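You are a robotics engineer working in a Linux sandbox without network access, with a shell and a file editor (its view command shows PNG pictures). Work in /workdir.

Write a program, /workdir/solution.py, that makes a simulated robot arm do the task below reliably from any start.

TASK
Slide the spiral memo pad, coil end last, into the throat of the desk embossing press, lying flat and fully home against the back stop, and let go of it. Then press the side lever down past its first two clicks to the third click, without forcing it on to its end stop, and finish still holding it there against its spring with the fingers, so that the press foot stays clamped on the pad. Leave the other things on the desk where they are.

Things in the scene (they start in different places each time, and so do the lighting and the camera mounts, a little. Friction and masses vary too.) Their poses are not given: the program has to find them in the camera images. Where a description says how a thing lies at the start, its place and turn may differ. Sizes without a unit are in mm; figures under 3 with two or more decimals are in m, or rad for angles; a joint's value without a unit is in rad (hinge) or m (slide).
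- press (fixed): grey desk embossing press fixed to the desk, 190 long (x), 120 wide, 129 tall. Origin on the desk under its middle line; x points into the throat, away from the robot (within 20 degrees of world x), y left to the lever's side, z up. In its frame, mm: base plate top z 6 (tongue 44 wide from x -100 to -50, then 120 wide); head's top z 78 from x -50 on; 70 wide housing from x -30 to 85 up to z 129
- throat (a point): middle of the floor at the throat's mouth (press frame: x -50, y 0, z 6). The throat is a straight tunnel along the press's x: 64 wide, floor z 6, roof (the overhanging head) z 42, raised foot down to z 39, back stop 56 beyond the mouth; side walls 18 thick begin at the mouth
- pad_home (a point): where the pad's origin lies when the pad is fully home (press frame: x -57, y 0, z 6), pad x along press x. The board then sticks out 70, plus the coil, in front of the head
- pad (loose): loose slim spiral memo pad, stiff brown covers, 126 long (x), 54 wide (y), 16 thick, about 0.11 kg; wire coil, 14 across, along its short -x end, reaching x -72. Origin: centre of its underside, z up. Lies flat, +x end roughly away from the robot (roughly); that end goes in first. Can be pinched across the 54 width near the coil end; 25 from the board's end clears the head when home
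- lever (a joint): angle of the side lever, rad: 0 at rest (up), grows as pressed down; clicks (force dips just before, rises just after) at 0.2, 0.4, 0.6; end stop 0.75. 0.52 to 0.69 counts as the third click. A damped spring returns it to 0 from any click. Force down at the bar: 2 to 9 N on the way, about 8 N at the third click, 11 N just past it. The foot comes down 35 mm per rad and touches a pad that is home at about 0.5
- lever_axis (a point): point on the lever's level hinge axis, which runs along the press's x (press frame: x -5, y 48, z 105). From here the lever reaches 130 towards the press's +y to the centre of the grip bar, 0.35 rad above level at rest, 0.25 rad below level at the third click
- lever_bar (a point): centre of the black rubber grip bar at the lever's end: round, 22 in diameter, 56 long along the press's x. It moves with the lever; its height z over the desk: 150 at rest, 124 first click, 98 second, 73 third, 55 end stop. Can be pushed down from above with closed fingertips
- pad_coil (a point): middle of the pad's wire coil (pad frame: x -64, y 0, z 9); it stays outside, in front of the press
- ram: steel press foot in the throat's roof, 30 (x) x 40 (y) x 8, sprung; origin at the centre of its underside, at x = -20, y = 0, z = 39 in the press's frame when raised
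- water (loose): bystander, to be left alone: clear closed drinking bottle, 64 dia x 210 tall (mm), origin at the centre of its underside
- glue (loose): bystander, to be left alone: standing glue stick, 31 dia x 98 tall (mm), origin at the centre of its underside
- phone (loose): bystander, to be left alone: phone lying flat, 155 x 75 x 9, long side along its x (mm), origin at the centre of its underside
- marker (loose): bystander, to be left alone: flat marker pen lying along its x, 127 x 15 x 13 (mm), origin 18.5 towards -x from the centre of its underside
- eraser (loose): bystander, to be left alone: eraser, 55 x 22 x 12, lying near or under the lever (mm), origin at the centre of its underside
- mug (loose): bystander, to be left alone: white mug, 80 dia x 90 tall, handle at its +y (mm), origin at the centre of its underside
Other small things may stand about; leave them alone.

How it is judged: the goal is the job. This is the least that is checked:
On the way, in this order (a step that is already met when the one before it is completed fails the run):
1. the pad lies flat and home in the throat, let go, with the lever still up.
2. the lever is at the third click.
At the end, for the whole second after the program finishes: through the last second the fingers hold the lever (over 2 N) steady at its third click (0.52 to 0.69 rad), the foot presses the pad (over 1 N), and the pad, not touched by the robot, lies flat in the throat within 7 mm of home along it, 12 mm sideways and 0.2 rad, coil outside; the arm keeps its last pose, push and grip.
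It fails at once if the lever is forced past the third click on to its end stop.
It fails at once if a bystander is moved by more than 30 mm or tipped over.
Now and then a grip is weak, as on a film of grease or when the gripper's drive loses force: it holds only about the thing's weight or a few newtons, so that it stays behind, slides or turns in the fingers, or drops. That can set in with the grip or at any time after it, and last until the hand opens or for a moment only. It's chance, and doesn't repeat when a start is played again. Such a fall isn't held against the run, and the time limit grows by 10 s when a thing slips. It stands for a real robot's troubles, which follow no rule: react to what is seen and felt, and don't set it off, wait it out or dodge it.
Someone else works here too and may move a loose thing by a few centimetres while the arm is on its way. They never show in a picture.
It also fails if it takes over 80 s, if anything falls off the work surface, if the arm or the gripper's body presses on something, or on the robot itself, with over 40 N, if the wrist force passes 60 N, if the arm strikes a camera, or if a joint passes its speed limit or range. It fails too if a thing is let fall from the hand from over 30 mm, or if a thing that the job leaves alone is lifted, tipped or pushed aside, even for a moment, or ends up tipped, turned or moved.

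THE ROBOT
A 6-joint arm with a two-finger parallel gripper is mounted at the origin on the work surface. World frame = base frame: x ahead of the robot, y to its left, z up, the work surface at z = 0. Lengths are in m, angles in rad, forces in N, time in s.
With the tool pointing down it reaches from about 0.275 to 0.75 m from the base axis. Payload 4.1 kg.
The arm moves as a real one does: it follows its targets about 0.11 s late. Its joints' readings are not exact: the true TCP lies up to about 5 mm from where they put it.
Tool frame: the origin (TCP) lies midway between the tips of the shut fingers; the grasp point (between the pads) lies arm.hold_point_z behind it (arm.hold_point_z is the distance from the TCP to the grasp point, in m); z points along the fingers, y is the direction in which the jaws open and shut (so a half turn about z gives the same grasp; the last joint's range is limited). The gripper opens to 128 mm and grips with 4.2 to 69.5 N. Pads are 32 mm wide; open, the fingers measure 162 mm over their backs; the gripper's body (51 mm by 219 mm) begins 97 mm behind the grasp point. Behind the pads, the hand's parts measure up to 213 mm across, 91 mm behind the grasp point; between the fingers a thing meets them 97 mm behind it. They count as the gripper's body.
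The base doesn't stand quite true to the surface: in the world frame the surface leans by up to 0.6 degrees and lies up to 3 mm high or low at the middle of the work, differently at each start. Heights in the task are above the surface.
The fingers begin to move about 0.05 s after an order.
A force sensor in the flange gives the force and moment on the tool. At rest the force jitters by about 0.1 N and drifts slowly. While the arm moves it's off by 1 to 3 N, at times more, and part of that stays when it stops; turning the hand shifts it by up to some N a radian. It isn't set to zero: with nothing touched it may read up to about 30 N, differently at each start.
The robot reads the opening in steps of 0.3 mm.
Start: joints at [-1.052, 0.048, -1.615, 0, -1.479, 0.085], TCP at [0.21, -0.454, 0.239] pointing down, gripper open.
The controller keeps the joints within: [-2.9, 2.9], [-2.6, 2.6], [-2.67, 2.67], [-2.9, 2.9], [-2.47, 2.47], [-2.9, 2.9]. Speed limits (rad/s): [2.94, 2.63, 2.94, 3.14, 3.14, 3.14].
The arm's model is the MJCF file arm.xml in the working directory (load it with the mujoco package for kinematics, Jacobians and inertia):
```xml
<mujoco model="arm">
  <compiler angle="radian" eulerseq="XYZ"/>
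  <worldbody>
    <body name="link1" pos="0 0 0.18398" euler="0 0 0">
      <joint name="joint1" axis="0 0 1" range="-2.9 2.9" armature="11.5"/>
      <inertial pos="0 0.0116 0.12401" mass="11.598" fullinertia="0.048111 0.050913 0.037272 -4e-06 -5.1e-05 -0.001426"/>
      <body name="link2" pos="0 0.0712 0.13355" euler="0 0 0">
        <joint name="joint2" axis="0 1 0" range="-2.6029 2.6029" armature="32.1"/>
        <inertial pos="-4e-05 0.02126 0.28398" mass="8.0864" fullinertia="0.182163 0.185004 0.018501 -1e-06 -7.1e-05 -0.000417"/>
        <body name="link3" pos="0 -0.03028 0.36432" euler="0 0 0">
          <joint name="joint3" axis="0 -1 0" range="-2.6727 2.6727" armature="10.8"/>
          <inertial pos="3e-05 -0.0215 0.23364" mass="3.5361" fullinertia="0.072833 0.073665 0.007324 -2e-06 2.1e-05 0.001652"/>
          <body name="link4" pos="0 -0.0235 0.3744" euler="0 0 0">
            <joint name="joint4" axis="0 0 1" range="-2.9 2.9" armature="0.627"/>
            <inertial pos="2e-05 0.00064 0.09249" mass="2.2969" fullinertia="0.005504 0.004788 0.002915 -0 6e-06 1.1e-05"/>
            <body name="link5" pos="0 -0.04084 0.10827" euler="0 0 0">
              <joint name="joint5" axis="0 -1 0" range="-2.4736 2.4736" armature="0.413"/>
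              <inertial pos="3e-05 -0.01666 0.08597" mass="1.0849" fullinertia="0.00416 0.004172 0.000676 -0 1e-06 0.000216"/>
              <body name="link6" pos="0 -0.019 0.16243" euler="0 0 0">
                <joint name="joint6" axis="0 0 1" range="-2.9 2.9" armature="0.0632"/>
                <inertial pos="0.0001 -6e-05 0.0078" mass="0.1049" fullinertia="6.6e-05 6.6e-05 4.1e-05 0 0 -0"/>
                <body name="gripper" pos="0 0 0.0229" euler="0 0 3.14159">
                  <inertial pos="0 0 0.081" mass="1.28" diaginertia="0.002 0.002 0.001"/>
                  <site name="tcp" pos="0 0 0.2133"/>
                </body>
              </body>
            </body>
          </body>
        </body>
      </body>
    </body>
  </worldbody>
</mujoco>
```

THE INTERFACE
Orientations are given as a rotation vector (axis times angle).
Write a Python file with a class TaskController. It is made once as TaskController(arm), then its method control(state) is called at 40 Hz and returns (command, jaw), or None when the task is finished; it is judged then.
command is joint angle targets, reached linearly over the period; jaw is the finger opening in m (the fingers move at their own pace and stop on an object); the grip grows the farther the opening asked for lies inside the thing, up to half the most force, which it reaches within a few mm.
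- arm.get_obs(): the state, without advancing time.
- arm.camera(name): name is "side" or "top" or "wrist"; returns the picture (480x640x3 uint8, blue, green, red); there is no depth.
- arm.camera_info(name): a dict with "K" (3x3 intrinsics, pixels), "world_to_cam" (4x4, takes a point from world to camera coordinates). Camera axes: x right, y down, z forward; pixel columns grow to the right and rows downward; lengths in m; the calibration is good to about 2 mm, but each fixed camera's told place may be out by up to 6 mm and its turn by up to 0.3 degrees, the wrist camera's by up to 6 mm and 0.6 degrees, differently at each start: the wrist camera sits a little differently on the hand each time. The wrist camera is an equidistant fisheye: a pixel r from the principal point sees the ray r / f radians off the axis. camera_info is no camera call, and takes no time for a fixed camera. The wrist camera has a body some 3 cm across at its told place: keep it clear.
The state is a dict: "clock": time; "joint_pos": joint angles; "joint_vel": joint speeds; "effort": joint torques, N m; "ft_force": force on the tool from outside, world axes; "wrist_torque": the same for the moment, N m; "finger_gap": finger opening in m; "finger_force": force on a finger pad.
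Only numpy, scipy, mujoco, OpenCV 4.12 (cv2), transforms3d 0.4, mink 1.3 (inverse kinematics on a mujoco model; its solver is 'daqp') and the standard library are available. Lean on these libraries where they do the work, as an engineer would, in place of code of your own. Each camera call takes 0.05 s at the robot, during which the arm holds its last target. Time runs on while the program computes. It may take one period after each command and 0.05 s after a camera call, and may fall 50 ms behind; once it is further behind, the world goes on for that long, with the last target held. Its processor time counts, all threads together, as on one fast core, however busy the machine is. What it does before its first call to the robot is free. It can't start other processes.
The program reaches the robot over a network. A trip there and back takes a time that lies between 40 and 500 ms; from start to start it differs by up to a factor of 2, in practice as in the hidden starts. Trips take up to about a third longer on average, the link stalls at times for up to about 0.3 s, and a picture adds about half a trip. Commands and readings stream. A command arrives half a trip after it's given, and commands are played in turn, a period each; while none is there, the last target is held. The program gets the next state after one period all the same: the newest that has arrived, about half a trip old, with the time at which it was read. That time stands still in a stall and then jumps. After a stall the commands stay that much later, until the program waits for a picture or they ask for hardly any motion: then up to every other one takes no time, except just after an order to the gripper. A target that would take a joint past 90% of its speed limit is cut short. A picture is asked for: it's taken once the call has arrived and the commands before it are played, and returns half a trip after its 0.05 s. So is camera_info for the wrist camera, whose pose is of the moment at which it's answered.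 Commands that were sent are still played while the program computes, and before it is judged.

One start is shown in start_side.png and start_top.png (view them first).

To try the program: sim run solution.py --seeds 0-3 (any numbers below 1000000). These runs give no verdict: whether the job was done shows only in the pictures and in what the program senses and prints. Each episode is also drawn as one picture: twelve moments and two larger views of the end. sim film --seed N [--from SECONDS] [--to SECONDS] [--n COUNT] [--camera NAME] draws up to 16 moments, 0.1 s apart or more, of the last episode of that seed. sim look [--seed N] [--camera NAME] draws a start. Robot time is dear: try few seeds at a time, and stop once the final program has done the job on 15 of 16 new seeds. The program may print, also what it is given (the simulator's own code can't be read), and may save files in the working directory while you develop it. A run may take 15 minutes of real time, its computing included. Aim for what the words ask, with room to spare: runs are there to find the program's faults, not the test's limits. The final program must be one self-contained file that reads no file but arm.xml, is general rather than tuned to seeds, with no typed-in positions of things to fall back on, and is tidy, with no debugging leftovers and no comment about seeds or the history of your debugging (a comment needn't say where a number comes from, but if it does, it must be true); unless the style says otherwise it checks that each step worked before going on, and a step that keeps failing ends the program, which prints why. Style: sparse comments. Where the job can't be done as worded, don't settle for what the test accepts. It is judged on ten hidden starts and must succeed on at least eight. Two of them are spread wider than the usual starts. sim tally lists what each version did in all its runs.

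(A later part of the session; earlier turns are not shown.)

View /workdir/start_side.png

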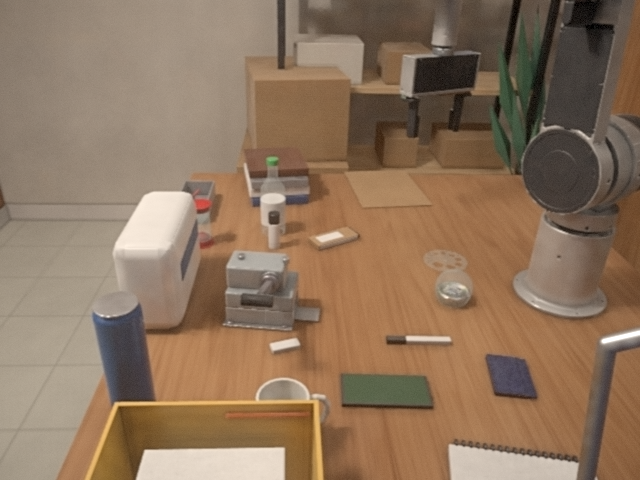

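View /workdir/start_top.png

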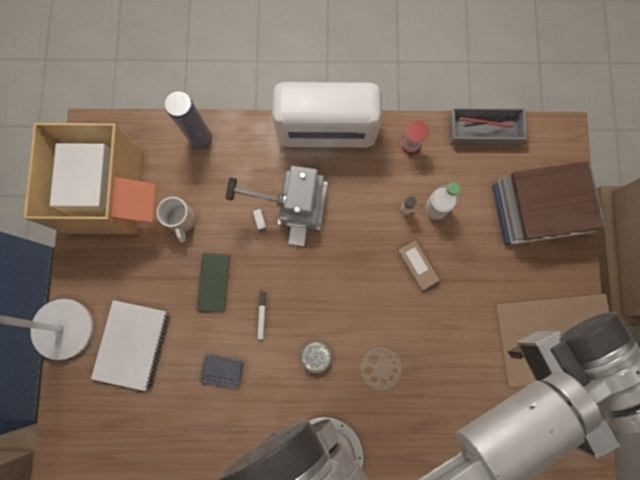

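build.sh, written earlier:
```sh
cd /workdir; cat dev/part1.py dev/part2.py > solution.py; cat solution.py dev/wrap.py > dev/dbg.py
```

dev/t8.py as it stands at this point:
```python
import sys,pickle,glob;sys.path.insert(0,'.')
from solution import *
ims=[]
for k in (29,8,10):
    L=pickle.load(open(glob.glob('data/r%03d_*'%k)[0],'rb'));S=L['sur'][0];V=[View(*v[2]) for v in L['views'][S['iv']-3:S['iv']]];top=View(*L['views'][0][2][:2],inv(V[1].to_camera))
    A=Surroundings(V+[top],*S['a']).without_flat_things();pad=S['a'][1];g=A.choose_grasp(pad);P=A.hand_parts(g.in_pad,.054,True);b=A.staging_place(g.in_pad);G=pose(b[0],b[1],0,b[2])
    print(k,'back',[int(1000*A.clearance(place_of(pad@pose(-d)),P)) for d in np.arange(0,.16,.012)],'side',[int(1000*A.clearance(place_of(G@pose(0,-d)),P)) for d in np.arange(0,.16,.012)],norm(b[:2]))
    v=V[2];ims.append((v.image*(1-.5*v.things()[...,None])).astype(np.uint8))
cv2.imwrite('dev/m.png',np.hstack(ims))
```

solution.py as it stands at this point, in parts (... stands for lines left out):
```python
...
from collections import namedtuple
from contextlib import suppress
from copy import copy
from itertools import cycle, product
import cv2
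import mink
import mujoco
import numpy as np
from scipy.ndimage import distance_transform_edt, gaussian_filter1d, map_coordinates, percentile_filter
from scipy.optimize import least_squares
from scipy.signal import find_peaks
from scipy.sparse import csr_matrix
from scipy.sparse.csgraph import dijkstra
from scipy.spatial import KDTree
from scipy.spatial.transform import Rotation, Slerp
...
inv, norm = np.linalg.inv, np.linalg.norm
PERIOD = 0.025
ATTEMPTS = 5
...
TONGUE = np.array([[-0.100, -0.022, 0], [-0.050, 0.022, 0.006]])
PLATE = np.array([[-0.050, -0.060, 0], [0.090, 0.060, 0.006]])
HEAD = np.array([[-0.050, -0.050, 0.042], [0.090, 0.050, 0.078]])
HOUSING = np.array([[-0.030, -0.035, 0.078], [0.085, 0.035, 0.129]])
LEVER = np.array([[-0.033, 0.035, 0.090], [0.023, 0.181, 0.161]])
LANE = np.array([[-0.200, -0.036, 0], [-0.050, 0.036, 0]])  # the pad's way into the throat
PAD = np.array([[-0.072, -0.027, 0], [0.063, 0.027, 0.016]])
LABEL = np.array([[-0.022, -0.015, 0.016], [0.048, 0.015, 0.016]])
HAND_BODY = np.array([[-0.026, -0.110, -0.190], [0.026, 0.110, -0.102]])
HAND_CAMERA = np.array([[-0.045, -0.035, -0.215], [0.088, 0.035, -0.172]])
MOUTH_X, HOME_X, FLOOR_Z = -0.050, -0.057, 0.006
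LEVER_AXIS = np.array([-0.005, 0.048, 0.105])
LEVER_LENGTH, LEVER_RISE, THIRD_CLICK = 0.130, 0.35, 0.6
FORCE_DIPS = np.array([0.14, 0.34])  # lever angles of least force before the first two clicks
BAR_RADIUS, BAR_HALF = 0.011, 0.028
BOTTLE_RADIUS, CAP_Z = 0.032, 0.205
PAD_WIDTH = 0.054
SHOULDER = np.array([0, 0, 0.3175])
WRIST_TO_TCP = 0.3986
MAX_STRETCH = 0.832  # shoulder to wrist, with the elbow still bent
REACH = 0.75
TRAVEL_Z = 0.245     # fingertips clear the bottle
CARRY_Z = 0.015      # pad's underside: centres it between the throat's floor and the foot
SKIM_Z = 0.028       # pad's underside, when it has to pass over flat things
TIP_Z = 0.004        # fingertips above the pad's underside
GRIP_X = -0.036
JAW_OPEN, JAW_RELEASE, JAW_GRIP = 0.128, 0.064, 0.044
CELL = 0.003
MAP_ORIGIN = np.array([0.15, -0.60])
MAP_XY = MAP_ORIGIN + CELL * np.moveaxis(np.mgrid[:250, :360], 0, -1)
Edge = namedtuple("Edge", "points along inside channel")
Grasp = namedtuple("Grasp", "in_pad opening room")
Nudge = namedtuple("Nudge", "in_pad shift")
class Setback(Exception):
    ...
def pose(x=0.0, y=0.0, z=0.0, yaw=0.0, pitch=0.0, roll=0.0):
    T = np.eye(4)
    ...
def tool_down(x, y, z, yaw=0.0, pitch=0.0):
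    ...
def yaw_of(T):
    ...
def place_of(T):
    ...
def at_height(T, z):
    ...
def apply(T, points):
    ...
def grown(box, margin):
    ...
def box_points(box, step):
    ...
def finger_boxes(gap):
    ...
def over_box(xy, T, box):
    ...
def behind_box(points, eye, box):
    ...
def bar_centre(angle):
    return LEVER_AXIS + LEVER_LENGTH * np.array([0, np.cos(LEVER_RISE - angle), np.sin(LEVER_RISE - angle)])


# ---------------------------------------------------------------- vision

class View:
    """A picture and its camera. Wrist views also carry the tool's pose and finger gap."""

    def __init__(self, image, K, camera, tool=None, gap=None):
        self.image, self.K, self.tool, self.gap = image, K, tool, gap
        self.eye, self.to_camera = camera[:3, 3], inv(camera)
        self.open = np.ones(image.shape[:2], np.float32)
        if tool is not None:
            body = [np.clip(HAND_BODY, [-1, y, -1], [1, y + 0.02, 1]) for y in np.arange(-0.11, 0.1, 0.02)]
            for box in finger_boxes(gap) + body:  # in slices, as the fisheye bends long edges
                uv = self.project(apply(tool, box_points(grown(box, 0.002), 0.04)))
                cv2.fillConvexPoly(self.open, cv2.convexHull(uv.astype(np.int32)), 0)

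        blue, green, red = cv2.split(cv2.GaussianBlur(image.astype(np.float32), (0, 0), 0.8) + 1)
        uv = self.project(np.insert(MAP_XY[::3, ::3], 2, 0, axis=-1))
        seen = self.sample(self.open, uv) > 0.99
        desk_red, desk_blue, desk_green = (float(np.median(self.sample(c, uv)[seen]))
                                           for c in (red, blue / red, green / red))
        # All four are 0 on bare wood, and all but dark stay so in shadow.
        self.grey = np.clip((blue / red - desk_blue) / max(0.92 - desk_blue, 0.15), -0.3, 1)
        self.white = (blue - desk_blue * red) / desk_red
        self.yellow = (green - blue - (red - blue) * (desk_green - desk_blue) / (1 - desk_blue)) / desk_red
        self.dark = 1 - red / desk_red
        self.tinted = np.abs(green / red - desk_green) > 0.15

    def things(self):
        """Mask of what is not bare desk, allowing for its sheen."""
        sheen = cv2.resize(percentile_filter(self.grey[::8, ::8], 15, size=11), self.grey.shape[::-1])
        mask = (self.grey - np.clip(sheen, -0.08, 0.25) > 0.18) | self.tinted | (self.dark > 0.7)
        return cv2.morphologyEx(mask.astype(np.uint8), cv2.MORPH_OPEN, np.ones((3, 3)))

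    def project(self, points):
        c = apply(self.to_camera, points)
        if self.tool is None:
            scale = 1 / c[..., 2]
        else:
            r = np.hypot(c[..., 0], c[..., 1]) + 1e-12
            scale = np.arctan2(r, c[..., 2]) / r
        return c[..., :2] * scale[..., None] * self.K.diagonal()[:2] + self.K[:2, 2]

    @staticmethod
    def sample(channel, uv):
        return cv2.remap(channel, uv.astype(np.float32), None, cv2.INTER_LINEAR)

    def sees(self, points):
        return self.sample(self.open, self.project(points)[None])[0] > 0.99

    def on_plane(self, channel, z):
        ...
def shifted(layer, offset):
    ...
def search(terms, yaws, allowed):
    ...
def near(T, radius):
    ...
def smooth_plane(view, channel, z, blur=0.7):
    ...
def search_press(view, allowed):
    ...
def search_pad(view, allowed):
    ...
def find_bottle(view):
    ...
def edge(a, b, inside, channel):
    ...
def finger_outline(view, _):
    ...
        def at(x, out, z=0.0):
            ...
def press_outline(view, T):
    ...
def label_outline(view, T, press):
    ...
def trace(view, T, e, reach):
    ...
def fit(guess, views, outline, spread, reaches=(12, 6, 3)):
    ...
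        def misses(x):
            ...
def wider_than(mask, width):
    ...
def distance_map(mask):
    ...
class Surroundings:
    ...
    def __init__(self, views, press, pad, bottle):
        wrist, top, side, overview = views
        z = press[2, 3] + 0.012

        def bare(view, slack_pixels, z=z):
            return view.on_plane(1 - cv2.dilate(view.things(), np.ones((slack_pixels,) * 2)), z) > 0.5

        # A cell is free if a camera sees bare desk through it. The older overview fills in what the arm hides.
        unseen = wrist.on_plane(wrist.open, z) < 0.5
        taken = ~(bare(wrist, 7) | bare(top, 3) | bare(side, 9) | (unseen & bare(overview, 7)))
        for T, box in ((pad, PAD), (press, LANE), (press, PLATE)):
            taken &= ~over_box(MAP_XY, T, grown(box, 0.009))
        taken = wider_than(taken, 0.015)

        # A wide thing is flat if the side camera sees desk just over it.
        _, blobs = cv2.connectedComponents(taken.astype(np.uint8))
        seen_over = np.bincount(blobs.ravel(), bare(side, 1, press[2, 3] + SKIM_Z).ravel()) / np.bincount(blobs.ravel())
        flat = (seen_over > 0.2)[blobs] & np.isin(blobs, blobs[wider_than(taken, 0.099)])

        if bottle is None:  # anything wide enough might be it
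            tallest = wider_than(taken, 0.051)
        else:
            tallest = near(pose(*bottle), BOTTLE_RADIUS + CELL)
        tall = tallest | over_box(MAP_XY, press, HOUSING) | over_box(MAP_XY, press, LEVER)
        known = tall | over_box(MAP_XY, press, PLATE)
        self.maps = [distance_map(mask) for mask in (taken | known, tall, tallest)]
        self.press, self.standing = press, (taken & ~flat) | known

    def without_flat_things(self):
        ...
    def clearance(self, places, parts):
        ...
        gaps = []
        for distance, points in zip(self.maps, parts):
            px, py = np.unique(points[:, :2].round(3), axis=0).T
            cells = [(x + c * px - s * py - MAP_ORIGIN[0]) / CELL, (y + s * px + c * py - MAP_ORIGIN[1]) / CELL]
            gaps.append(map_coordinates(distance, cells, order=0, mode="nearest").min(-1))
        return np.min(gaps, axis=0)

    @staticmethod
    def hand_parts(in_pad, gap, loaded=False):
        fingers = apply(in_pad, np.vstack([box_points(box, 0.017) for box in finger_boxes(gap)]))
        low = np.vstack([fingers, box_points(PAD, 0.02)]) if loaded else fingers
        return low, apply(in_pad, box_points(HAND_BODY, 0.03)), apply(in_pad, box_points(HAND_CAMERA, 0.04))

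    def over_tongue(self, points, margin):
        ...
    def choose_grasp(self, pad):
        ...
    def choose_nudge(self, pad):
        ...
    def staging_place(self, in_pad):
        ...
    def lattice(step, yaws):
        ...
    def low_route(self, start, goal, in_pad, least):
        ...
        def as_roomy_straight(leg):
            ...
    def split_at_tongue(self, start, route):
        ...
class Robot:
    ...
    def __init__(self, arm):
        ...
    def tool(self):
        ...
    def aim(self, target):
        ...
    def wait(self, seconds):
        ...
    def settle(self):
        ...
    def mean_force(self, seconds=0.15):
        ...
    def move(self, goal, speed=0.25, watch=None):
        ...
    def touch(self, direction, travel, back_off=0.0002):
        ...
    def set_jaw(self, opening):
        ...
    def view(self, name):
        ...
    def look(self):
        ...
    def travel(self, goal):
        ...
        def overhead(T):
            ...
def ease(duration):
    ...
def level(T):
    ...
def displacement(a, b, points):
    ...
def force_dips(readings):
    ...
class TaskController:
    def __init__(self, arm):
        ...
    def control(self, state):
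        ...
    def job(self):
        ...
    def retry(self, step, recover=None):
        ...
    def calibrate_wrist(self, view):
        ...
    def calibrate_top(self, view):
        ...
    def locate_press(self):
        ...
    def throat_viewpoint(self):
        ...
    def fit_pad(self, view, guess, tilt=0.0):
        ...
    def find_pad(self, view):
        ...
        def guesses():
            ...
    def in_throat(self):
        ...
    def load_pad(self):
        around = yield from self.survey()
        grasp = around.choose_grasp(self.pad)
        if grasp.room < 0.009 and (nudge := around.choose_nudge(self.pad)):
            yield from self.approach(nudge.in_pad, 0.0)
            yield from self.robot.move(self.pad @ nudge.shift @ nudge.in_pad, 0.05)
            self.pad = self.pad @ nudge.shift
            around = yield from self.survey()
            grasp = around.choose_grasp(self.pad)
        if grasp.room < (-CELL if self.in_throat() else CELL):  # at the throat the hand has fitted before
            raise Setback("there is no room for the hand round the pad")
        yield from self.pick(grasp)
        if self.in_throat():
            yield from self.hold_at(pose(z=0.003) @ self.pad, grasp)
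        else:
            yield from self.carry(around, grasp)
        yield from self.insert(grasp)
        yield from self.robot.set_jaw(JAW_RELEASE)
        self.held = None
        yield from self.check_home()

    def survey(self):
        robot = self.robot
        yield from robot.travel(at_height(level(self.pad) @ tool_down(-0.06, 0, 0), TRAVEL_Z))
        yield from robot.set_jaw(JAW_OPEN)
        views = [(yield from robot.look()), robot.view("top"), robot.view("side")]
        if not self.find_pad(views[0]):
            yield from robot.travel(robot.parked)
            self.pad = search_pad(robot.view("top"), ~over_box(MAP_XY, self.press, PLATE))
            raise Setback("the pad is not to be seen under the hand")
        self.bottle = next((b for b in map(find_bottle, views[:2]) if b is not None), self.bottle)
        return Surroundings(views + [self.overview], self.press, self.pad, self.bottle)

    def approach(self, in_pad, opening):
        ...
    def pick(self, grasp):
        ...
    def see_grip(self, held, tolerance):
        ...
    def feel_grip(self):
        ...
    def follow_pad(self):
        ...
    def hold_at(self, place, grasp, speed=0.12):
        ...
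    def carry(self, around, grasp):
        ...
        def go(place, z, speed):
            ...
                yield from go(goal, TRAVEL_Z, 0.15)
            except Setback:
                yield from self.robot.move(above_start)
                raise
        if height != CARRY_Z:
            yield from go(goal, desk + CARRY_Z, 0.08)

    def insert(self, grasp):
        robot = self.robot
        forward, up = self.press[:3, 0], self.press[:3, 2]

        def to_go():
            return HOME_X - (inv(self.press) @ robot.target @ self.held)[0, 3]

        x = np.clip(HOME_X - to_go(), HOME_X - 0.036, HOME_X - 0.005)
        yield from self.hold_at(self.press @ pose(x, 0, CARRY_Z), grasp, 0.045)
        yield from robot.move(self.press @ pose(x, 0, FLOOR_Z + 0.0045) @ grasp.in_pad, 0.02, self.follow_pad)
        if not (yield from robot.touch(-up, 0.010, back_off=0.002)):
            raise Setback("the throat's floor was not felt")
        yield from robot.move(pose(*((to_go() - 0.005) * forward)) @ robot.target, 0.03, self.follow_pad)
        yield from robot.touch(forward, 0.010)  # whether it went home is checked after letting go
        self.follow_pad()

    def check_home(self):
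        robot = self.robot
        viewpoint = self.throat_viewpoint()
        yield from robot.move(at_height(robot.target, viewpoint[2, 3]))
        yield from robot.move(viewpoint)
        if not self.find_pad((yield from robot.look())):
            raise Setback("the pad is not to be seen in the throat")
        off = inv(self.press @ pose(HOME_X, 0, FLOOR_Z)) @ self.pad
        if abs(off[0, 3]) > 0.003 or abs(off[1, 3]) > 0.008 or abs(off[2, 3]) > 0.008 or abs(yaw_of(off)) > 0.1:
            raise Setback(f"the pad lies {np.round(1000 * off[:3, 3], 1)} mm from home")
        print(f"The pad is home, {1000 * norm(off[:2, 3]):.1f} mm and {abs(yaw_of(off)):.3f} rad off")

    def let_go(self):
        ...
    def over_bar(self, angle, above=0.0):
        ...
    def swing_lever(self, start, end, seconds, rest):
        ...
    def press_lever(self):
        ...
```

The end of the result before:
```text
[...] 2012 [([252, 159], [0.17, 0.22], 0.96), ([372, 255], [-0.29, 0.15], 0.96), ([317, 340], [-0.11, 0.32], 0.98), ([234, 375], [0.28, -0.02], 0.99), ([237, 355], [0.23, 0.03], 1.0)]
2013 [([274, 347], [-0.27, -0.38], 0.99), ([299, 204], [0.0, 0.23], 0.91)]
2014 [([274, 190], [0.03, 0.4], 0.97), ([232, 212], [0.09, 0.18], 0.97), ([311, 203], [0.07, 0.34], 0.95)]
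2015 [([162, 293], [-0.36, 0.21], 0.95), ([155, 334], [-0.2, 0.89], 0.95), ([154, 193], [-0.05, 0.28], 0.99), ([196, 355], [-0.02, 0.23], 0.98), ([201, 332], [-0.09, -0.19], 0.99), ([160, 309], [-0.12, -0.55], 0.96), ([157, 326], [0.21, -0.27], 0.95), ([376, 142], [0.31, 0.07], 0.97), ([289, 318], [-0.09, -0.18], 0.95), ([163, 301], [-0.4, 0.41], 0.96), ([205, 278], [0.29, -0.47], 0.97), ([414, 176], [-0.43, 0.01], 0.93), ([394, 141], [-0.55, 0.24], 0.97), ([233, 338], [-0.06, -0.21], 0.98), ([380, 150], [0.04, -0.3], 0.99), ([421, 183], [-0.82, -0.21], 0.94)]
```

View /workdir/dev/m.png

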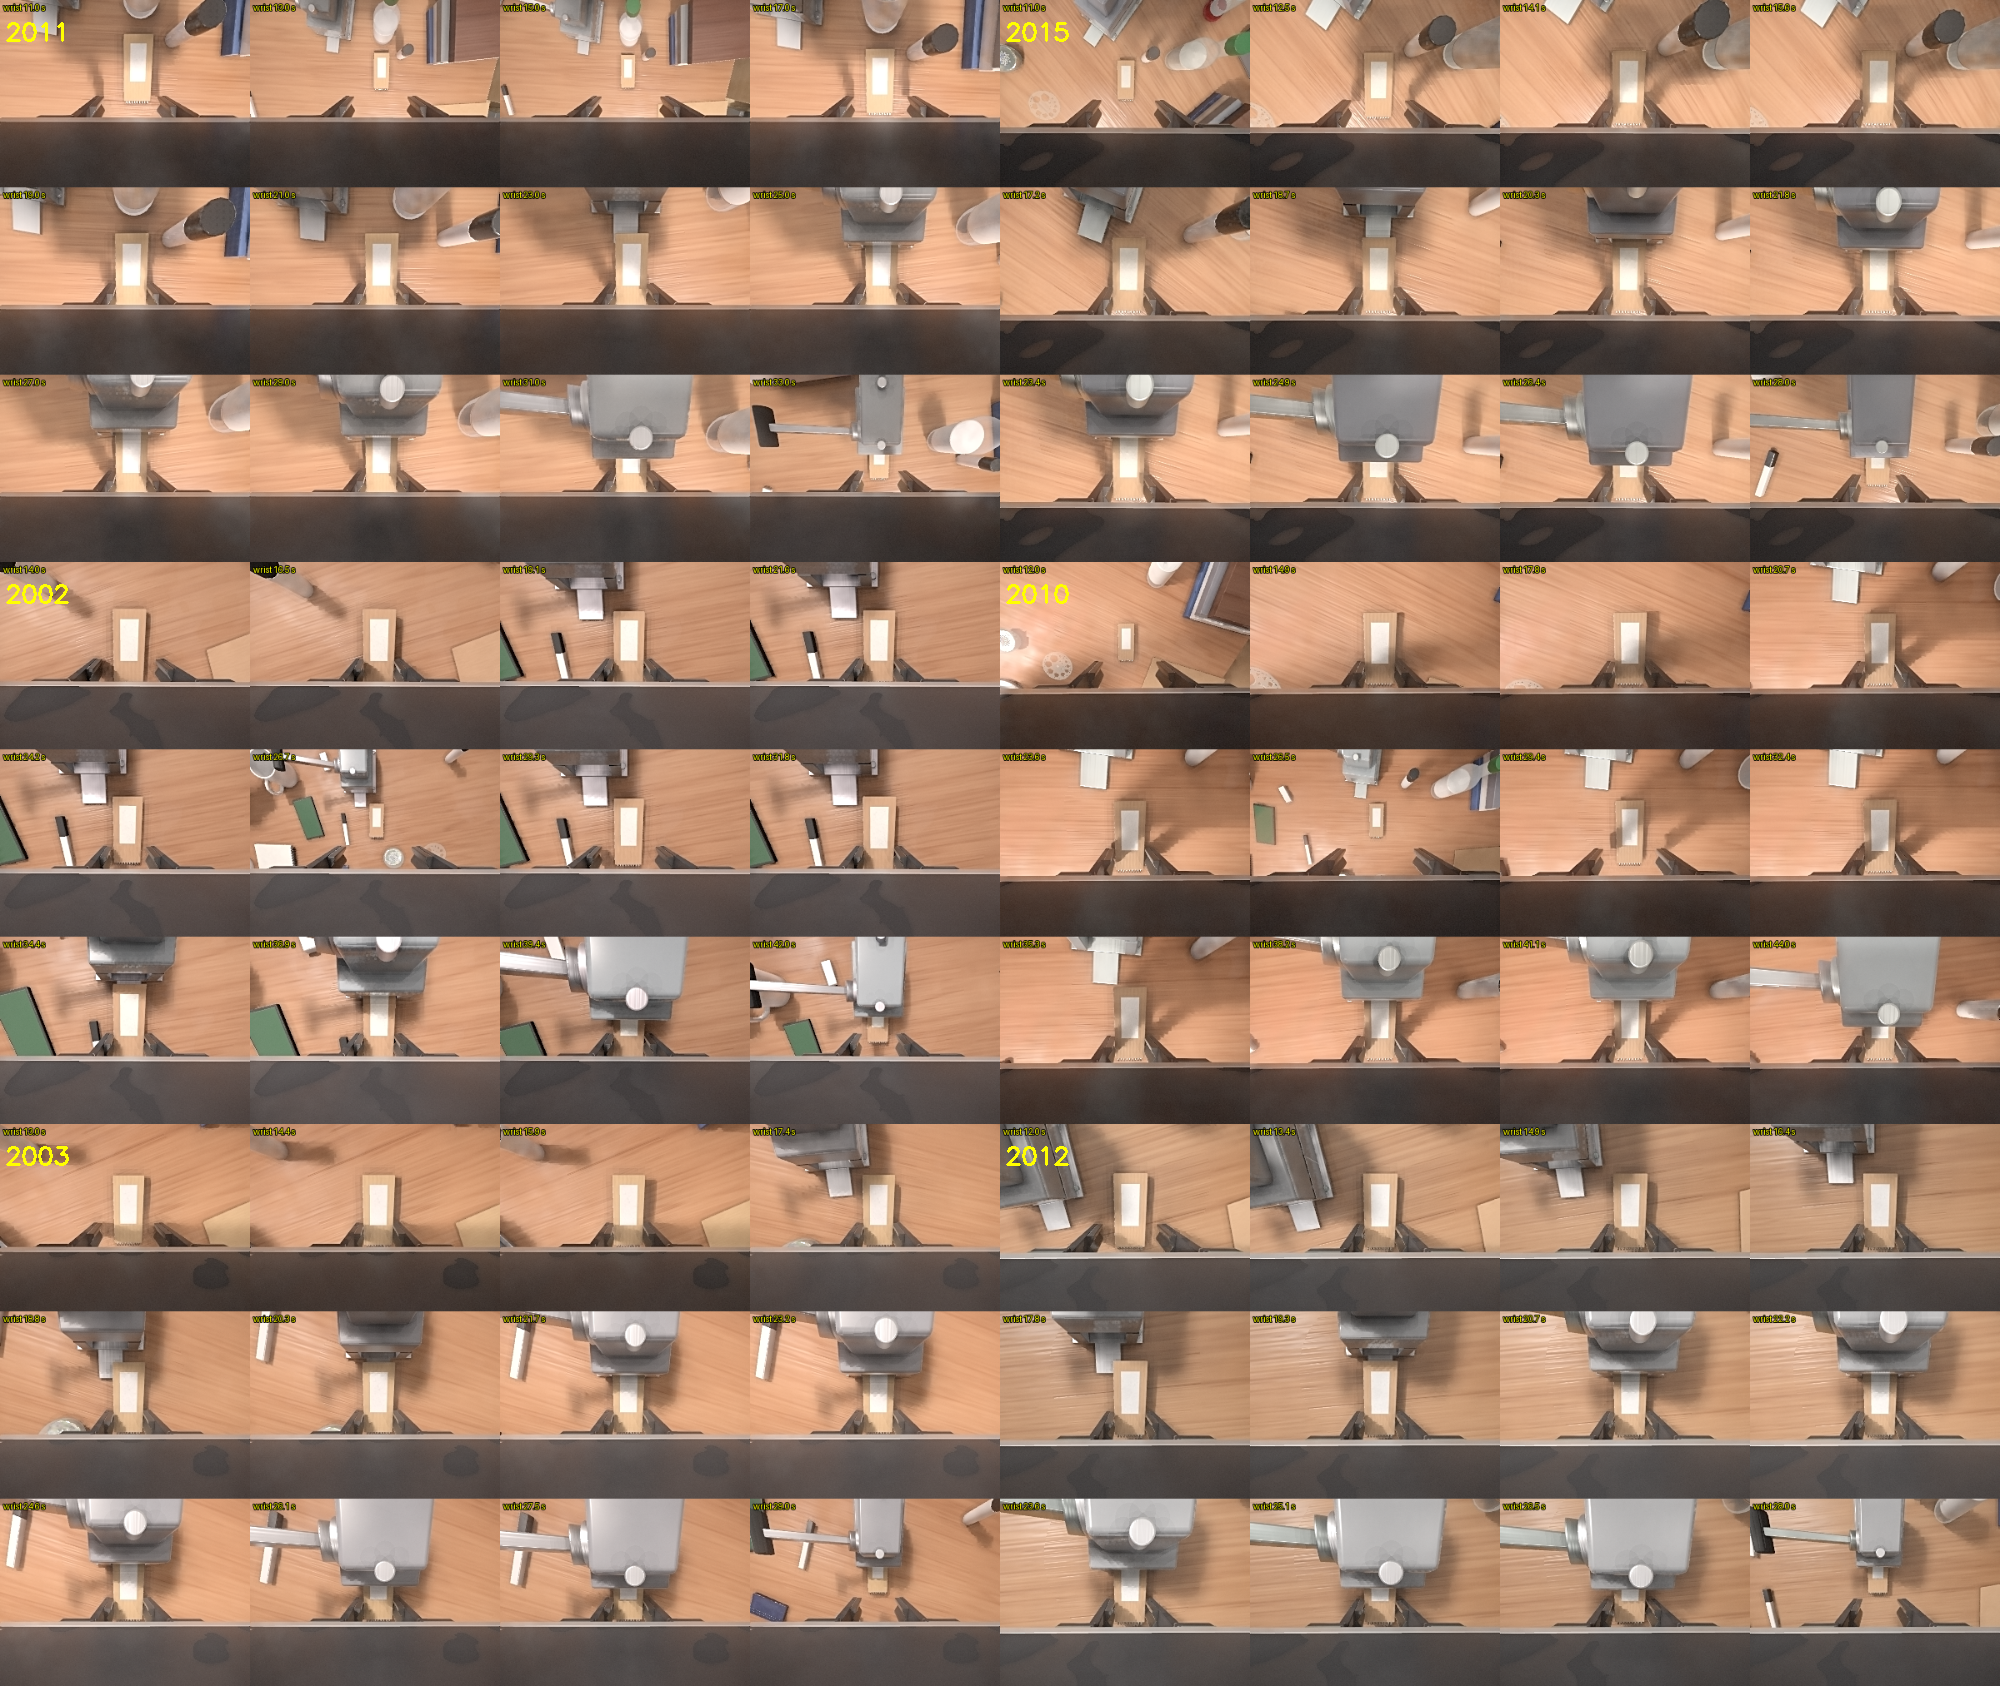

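```bash
cd /workdir; cp solution.py dev/v11.py; python - <<'E'
def rep(s,a,b):
    assert s.count(a)==1,a
    return s.replace(a,b)
s=open('dev/part1.py').read()
a=s.index("LANE = ");s=s[:a]+s[s.index("\n",a)+1:]
s=rep(s,"(press, LANE)","(press, TONGUE)")
s=rep(s,"# A wide thing is flat if the side camera sees desk just over it.","# A thing is flat if the side camera sees desk just over it; a wide one hides much of that desk itself.")
s=rep(s,"flat = (seen_over > 0.2)[blobs] & np.isin(blobs, blobs[wider_than(taken, 0.099)])","flat = seen_over[blobs] > np.where(np.isin(blobs, blobs[wider_than(taken, 0.099)]), 0.2, 0.65)")
s=rep(s,"    @staticmethod\n    def lattice",'''    def lane_is_clear(self, xs, in_pad, gap):
        """Whether the hand is clear of things, for each of these places of the pad along the throat's axis."""
        places = [place_of(self.press @ pose(x)) for x in xs]
        return self.clearance(places, self.hand_parts(in_pad, gap)) > CELL

    @staticmethod
    def lattice''')
open('dev/part1.py','w').write(s)
s=open('dev/part2.py').read()
a=s.index("        if grasp.room < (-CELL");b=s.index("    def survey")
s=s[:a]+'''        if grasp.room >= CELL:
            yield from self.pick(grasp)
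            if self.in_throat():
                yield from self.hold_at(pose(z=0.003) @ self.pad, grasp)
            else:
                yield from self.carry(around, grasp)
            yield from self.insert(around, grasp)
        elif self.in_throat():
            yield from self.push_home(around)
        else:
            raise Setback("there is no room for the hand round the pad")
        yield from self.check_home()

'''+s[b:]
a=s.index("    def insert");b=s.index("    def check_home")
s=s[:a]+'''    def stroke(self):
        return np.linspace((inv(self.press) @ self.pad)[0, 3], HOME_X, 30)

    def insert(self, around, grasp):
        """Take the pad home in the fingers, or as far as things standing beside the throat allow."""
        xs = self.stroke()
        clear = around.without_flat_things().lane_is_clear(xs, grasp.in_pad, JAW_RELEASE)
        if not clear.any():
            raise Setback("there is no room for the hand in front of the throat")
        stops = np.flatnonzero(clear[:-1] & ~clear[1:])
        if stops.size:
            yield from self.hold_at(self.press @ pose(xs[max(stops[0] - 2, 0)], 0, CARRY_Z), grasp, 0.045)
            yield from self.let_go()
            yield from self.push_home(around)
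        else:
            over_things = xs[~around.lane_is_clear(xs, grasp.in_pad, JAW_RELEASE)]
            yield from self.slide_home(grasp, max(xs[0], HOME_X - 0.036, *(over_things + 0.008)), HOME_X in over_things)

    def slide_home(self, grasp, lower_at, stay_high):
        """Lower the pad to the floor and slide it to the back stop; `stay_high` spares a thing under a finger."""
        robot, x = self.robot, min(lower_at, HOME_X - 0.005)
        forward, up = self.press[:3, 0], self.press[:3, 2]
        yield from self.hold_at(self.press @ pose(min(x, HOME_X - 0.02), 0, CARRY_Z), grasp, 0.045)
        yield from robot.move(self.press @ pose(x, 0, CARRY_Z - 0.002) @ grasp.in_pad, 0.03, self.follow_pad)
        if not stay_high:
            yield from robot.move(self.press @ pose(x, 0, FLOOR_Z + 0.0045) @ grasp.in_pad, 0.02, self.follow_pad)
            if not (yield from robot.touch(-up, 0.010, back_off=0.002)):
                raise Setback("the throat's floor was not felt")
        to_go = HOME_X - (inv(self.press) @ robot.target @ self.held)[0, 3]
        yield from robot.move(pose(*((to_go - 0.005) * forward)) @ robot.target, 0.03, self.follow_pad)
        yield from robot.touch(forward, 0.010)  # whether it went home is checked after letting go
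        self.follow_pad()
        yield from robot.set_jaw(JAW_RELEASE)
        self.held = None

    def push_home(self, around):
        """Push the pad in by its coil with shut fingers."""
        robot, behind = self.robot, tool_down(PAD[0, 0] - 0.016, 0, TIP_Z + 0.002)
        xs = self.stroke()
        if not around.lane_is_clear([xs[0] - 0.012, *xs], behind, 0).all():
            raise Setback("there is no room for the hand behind the pad")
        robot.jaw = robot.state["finger_gap"]
        yield from robot.move(at_height(robot.target, TRAVEL_Z))
        yield from robot.set_jaw(0.0)
        start = self.press @ pose(xs[0] - 0.012) @ behind
        yield from robot.travel(pose(z=0.028) @ start)
        if not self.find_pad((yield from robot.look())):
            raise Setback("the pad is not to be seen on the tongue")
        tail, nose = apply(inv(self.press) @ self.pad, PAD * [1, 0, 0])
        if max(abs(tail[1]), abs(nose[1])) > 0.004 or self.stroke()[0] < xs[0] - 0.007:
            raise Setback("the pad is not lined up with the throat")
        yield from robot.move(start, 0.03)
        yield from robot.move(self.press @ pose(HOME_X - 0.005) @ behind, 0.025)
        self.pad = self.press @ pose(HOME_X, 0, FLOOR_Z)
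        yield from robot.touch(self.press[:3, 0], 0.011, back_off=0.004)

'''+s[b:]
s=rep(s,'        robot.jaw = robot.state["finger_gap"]\n','')
open('dev/part2.py','w').write(s)
E
sh dev/build.sh; awk 'length>120{print FNR": "length}' solution.py
cat > dev/t10.py <<'E'
import sys,pickle,glob;sys.path.insert(0,'.')
from solution import *
ims=[]
for k in (9,2,3,4,8,10,12,13,14,16,18,19,20,21,23,24,25,26,27,29):
    L=pickle.load(open(glob.glob('data/r%03d_*'%k)[0],'rb'));S=L['sur'][0];V=[View(*v[2]) for v in L['views'][S['iv']-3:S['iv']]];top=View(*L['views'][0][2][:2],inv(V[1].to_camera))
    A=Surroundings(V+[top],*S['a']);B=A.without_flat_things();g=A.choose_grasp(S['a'][1]);p=A.staging_place(g.in_pad);xs=np.linspace(apply(inv(A.press),(*p[:2],0))[0],HOME_X,30)
    print(k,*[''.join('.#'[1-int(c)] for c in X.lane_is_clear(xs,g.in_pad,JAW_RELEASE)) for X in (A,B)])
    m=np.dstack([top.on_plane(c.astype(np.float32),0) for c in cv2.split(top.image)]).astype(np.uint8)
    for X,c in ((A,(0,255,0)),(B,(0,0,255))):cv2.drawContours(m,cv2.findContours((X.maps[0]<0).astype(np.uint8),1,1)[0],-1,c)
    ims.append(m[::-1,::-1])
cv2.imwrite('dev/m.png',cv2.resize(np.vstack([np.hstack(ims[i:i+4]) for i in range(0,20,4)]),None,fx=1.3,fy=1.3))
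E
python dev/t10.py
```

View /workdir/dev/m.png

```text
9 .######################....... .######################.......
2 .............................. ..............................
3 ...................########### ...................###########
4 .............................. ..............................
8 .............................. ..............................
10 ###........................... ###...........................
12 .............................. ..............................
13 .............................. ..............................
14 .............................. ..............................
16 .............................. ..............................
18 .............................. ..............................
19 .............................. ..............................
20 ###########................... ..............................
21 .............................. ..............................
23 .............................. ..............................
24 .............................. ..............................
25 .............................. ..............................
26 .............................. ..............................
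27 .............................. ..............................
29 ########...................... ########......................
```

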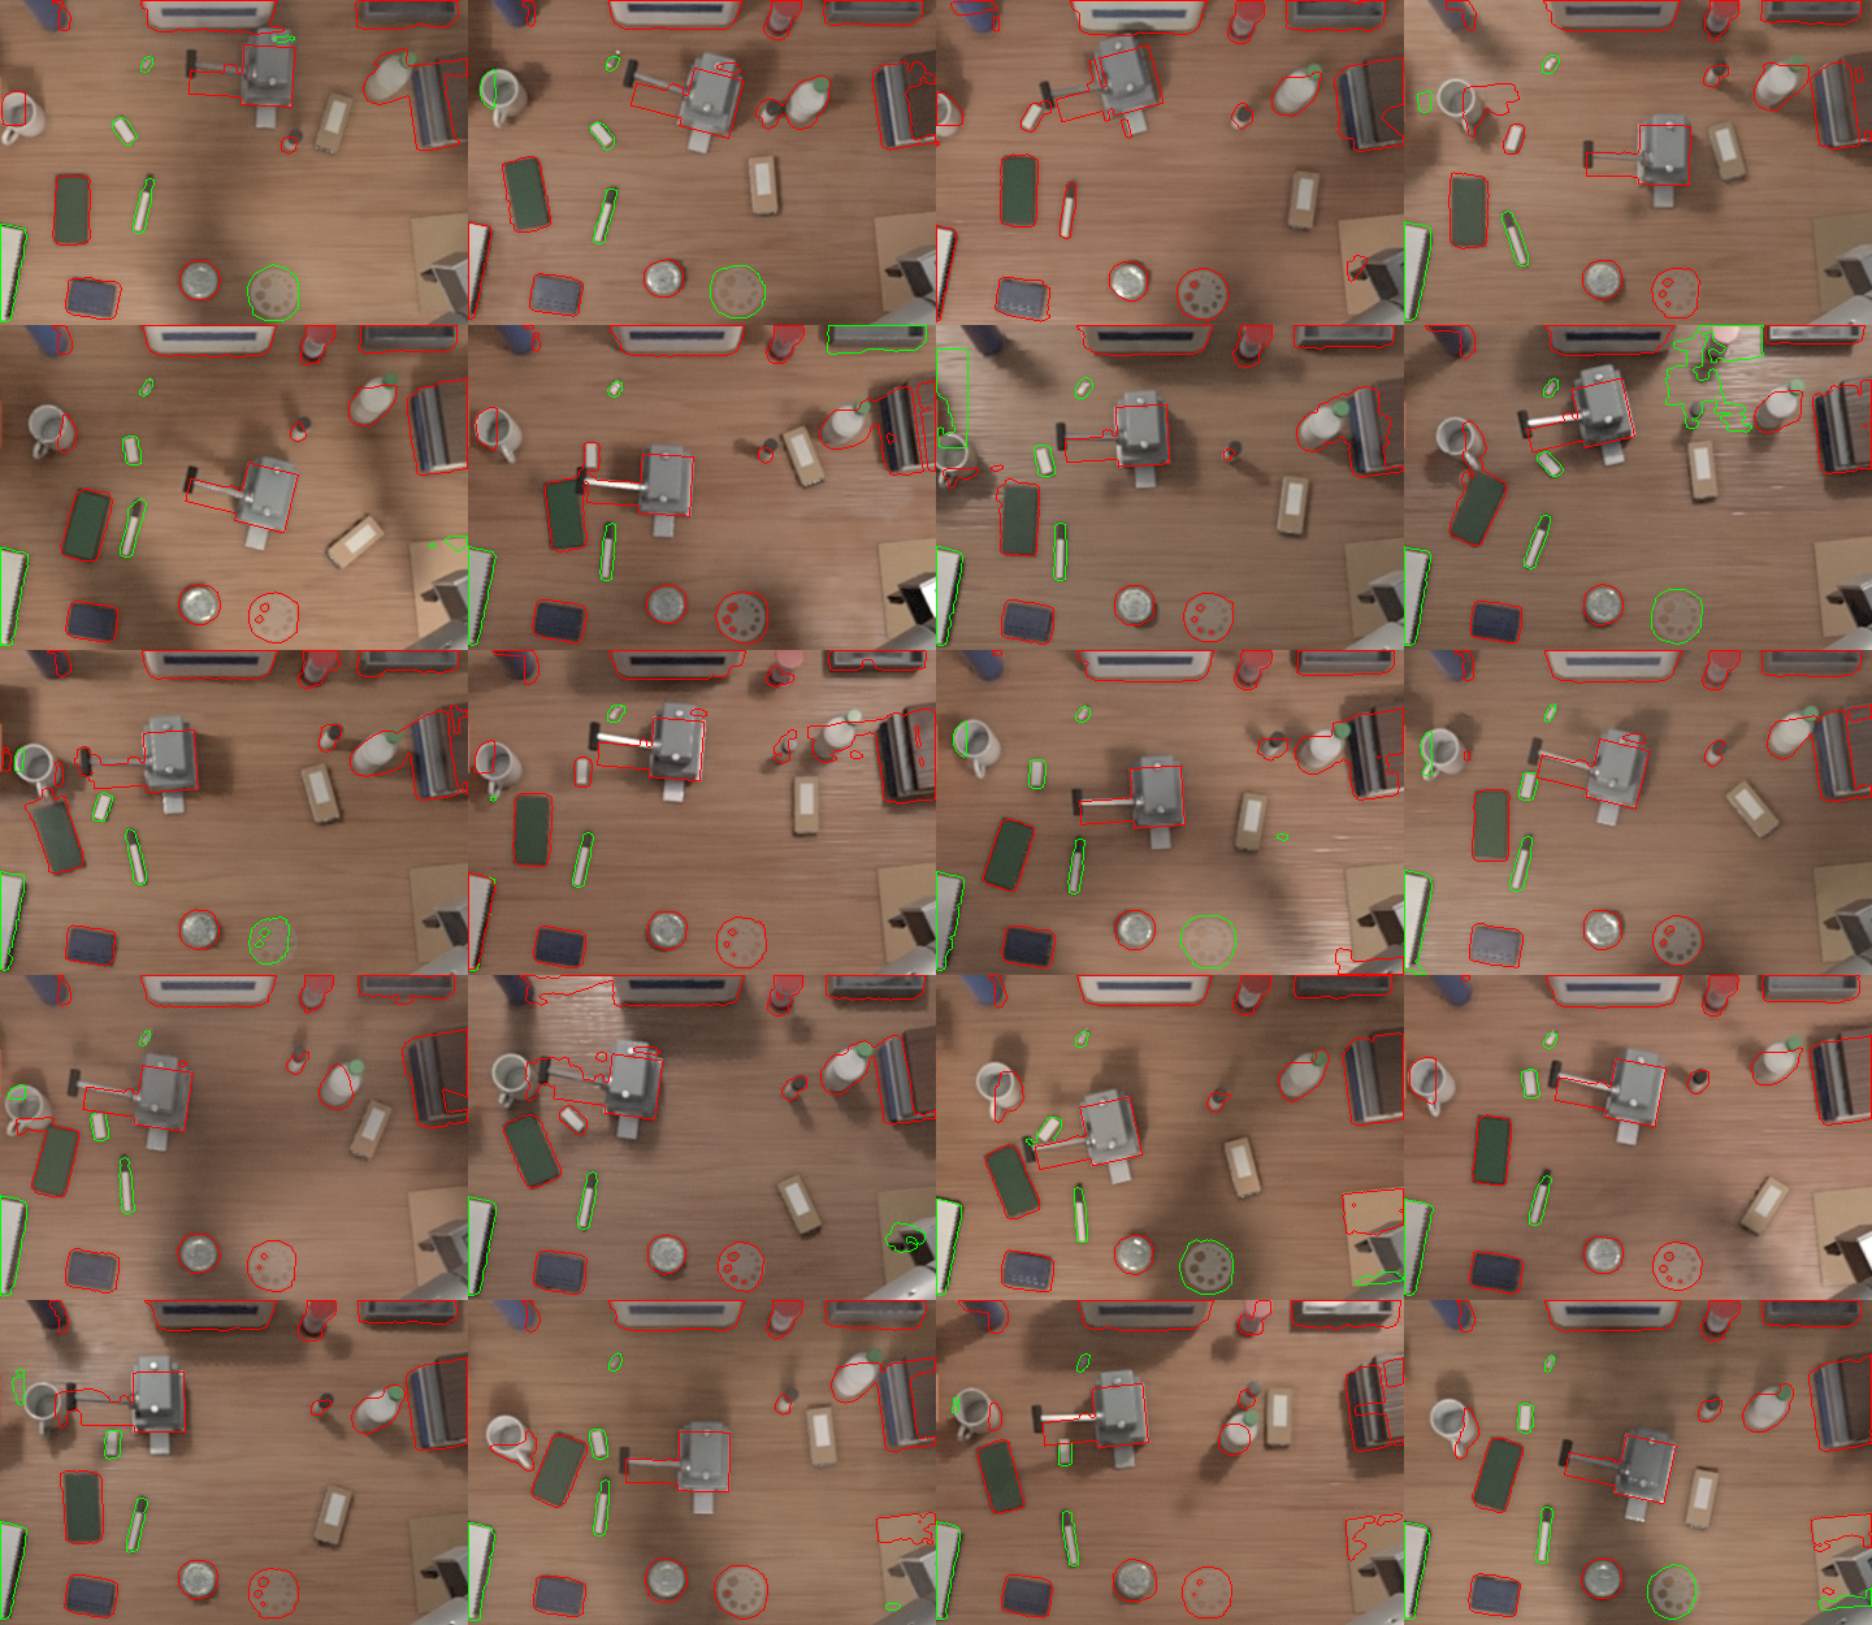

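```bash
cd /workdir; python - <<'E'
def rep(s,a,b):
    assert s.count(a)==1,a
    return s.replace(a,b)
s=open('dev/part1.py').read()
s=rep(s,"        flat = seen_over[blobs] > np.where(np.isin(blobs, blobs[wider_than(taken, 0.099)]), 0.2, 0.65)\n",
"        wide = np.isin(blobs, blobs[wider_than(taken, 0.099)]) & bare(side, 7, press[2, 3] + 0.065)\n        flat = seen_over[blobs] > np.where(wide, 0.2, 0.65)\n")
open('dev/part1.py','w').write(s)
s=open('dev/part2.py').read()
s=rep(s,'''    def stroke(self):
        return np.linspace((inv(self.press) @ self.pad)[0, 3], HOME_X, 30)
''','''    def pad_x(self):
        return (inv(self.press) @ self.pad)[0, 3]
''')
s=rep(s,"        xs = self.stroke()\n        clear","        xs = np.linspace(self.pad_x() - 0.02, HOME_X, 40)\n        clear")
s=rep(s,'''        if not clear.any():
            raise Setback("there is no room for the hand in front of the throat")
        stops = np.flatnonzero(clear[:-1] & ~clear[1:])
''','''        stops = xs[:-1][clear[:-1] & ~clear[1:]] - 0.003
        if not clear.any() or np.any(stops + PAD[1, 0] < TONGUE[0, 0] + 0.004):
            raise Setback("there is no room for the hand in front of the throat")
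''')
s=rep(s,"xs[max(stops[0] - 2, 0)]","stops[0]")
s=rep(s,"            yield from self.slide_home(grasp, max(xs[0], HOME_X - 0.036, *(over_things + 0.008)), HOME_X in over_things)\n",
"            lower_at = max(self.pad_x(), HOME_X - 0.036, *(over_things + 0.008))\n            yield from self.slide_home(grasp, lower_at, stay_high=HOME_X in over_things)\n")
s=rep(s,'''        xs = self.stroke()
        if not around.lane_is_clear([xs[0] - 0.012, *xs], behind, 0).all():''','''        x = self.pad_x() - 0.012
        if not around.lane_is_clear(np.linspace(x, HOME_X, 40), behind, 0).all():''')
s=rep(s,"pose(xs[0] - 0.012)","pose(x)");s=rep(s,"self.stroke()[0] < xs[0] - 0.007","self.pad_x() < x + 0.005")
open('dev/part2.py','w').write(s)
E
sh dev/build.sh; awk 'length>120{print FNR": "length}' solution.py; sim run dev/dbg.py --seeds 6,2002 | grep -v -E "cal|drawn"; sim tally | tail -1
```

```text
seed 6: ran (53.02 s, 1.57 s of it while the program computed)
  peaks (forces smoothed over 0.04 s; joint_speed as a share of its limit): {'wrist_N': 11.27, 'joint_speed': 0.36}
  printed:
     press [ 703.1 -138.9    1.5   -3.2    0.5   -0. ] 0.98; press [ 702.2 -136.2    1.5   -3.2    0.5   -0. ] 0.89; pad [ 610.7 -289.     1.9  -18.1    0.     0. ] grasp [-24.   0.   4.   0.   0. 180.] 0.064 bottle [ 0.7 -0.4] gap 0.027
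     route 4
     28.0 touch True tool [-179.9   -0.     8.7] pad [-155.9    0.2    4.9   -0.1    1.3    1.1]
     39.5 touch True tool [-151.9    0.6    5.8] pad None
    The pad is home, 2.9 mm and 0.015 rad off
     42.0 home [-59.9   0.6   4.1   0.9  -0.5   0. ]
     clicks [3.39 4.19] push 10.4
     dips [132. 346.] end 0.591
    The lever is held at its third click with 10.5 N
     shifts [1.0, 1.0, 1.1, 1.2, 1.3]
    /workdir/data/r033_27006.pkl
seed 2002: ran (42.18 s, 1.49 s of it while the program computed)
  peaks (forces smoothed over 0.04 s; joint_speed as a share of its limit): {'wrist_N': 12.04, 'joint_speed': 0.43}
  printed:
     press [568.2  97.6   1.4 -10.    0.3  -0.1] 0.97; press [568.7 107.6   1.4 -10.    0.3  -0.1] 0.8; pad [ 437.1 -327.5    6.   -17.3    0.     0. ] grasp [-36.   0.   4.   0.   0. 180.] 0.1 bottle [ 0.7  -0.34] gap 0.125
     route 2
     25.8 touch True tool [-129.4   -0.2   12.4] pad [-93.1  -0.3   8.2   0.   -0.3  -0.9]
     29.2 touch True tool [-93.8  -0.4  13. ] pad [-57.5  -0.6   8.8  -0.   -0.3  -0.9]
    The pad is home, 1.1 mm and 0.004 rad off
     31.6 home [-58.   -0.5   9.4  -0.2  -0.3   0.1]
     clicks [2.97 3.02 2.16] push 11.1
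     dips [162. 347. 532.] end 0.593
    The lever is held at its third click with 11.2 N
     shifts [0.6, 0.6, 0.6, 0.7, 1.0]
    /workdir/data/r032_8347.pkl
2 run
The program as it stands hasn't run.
```

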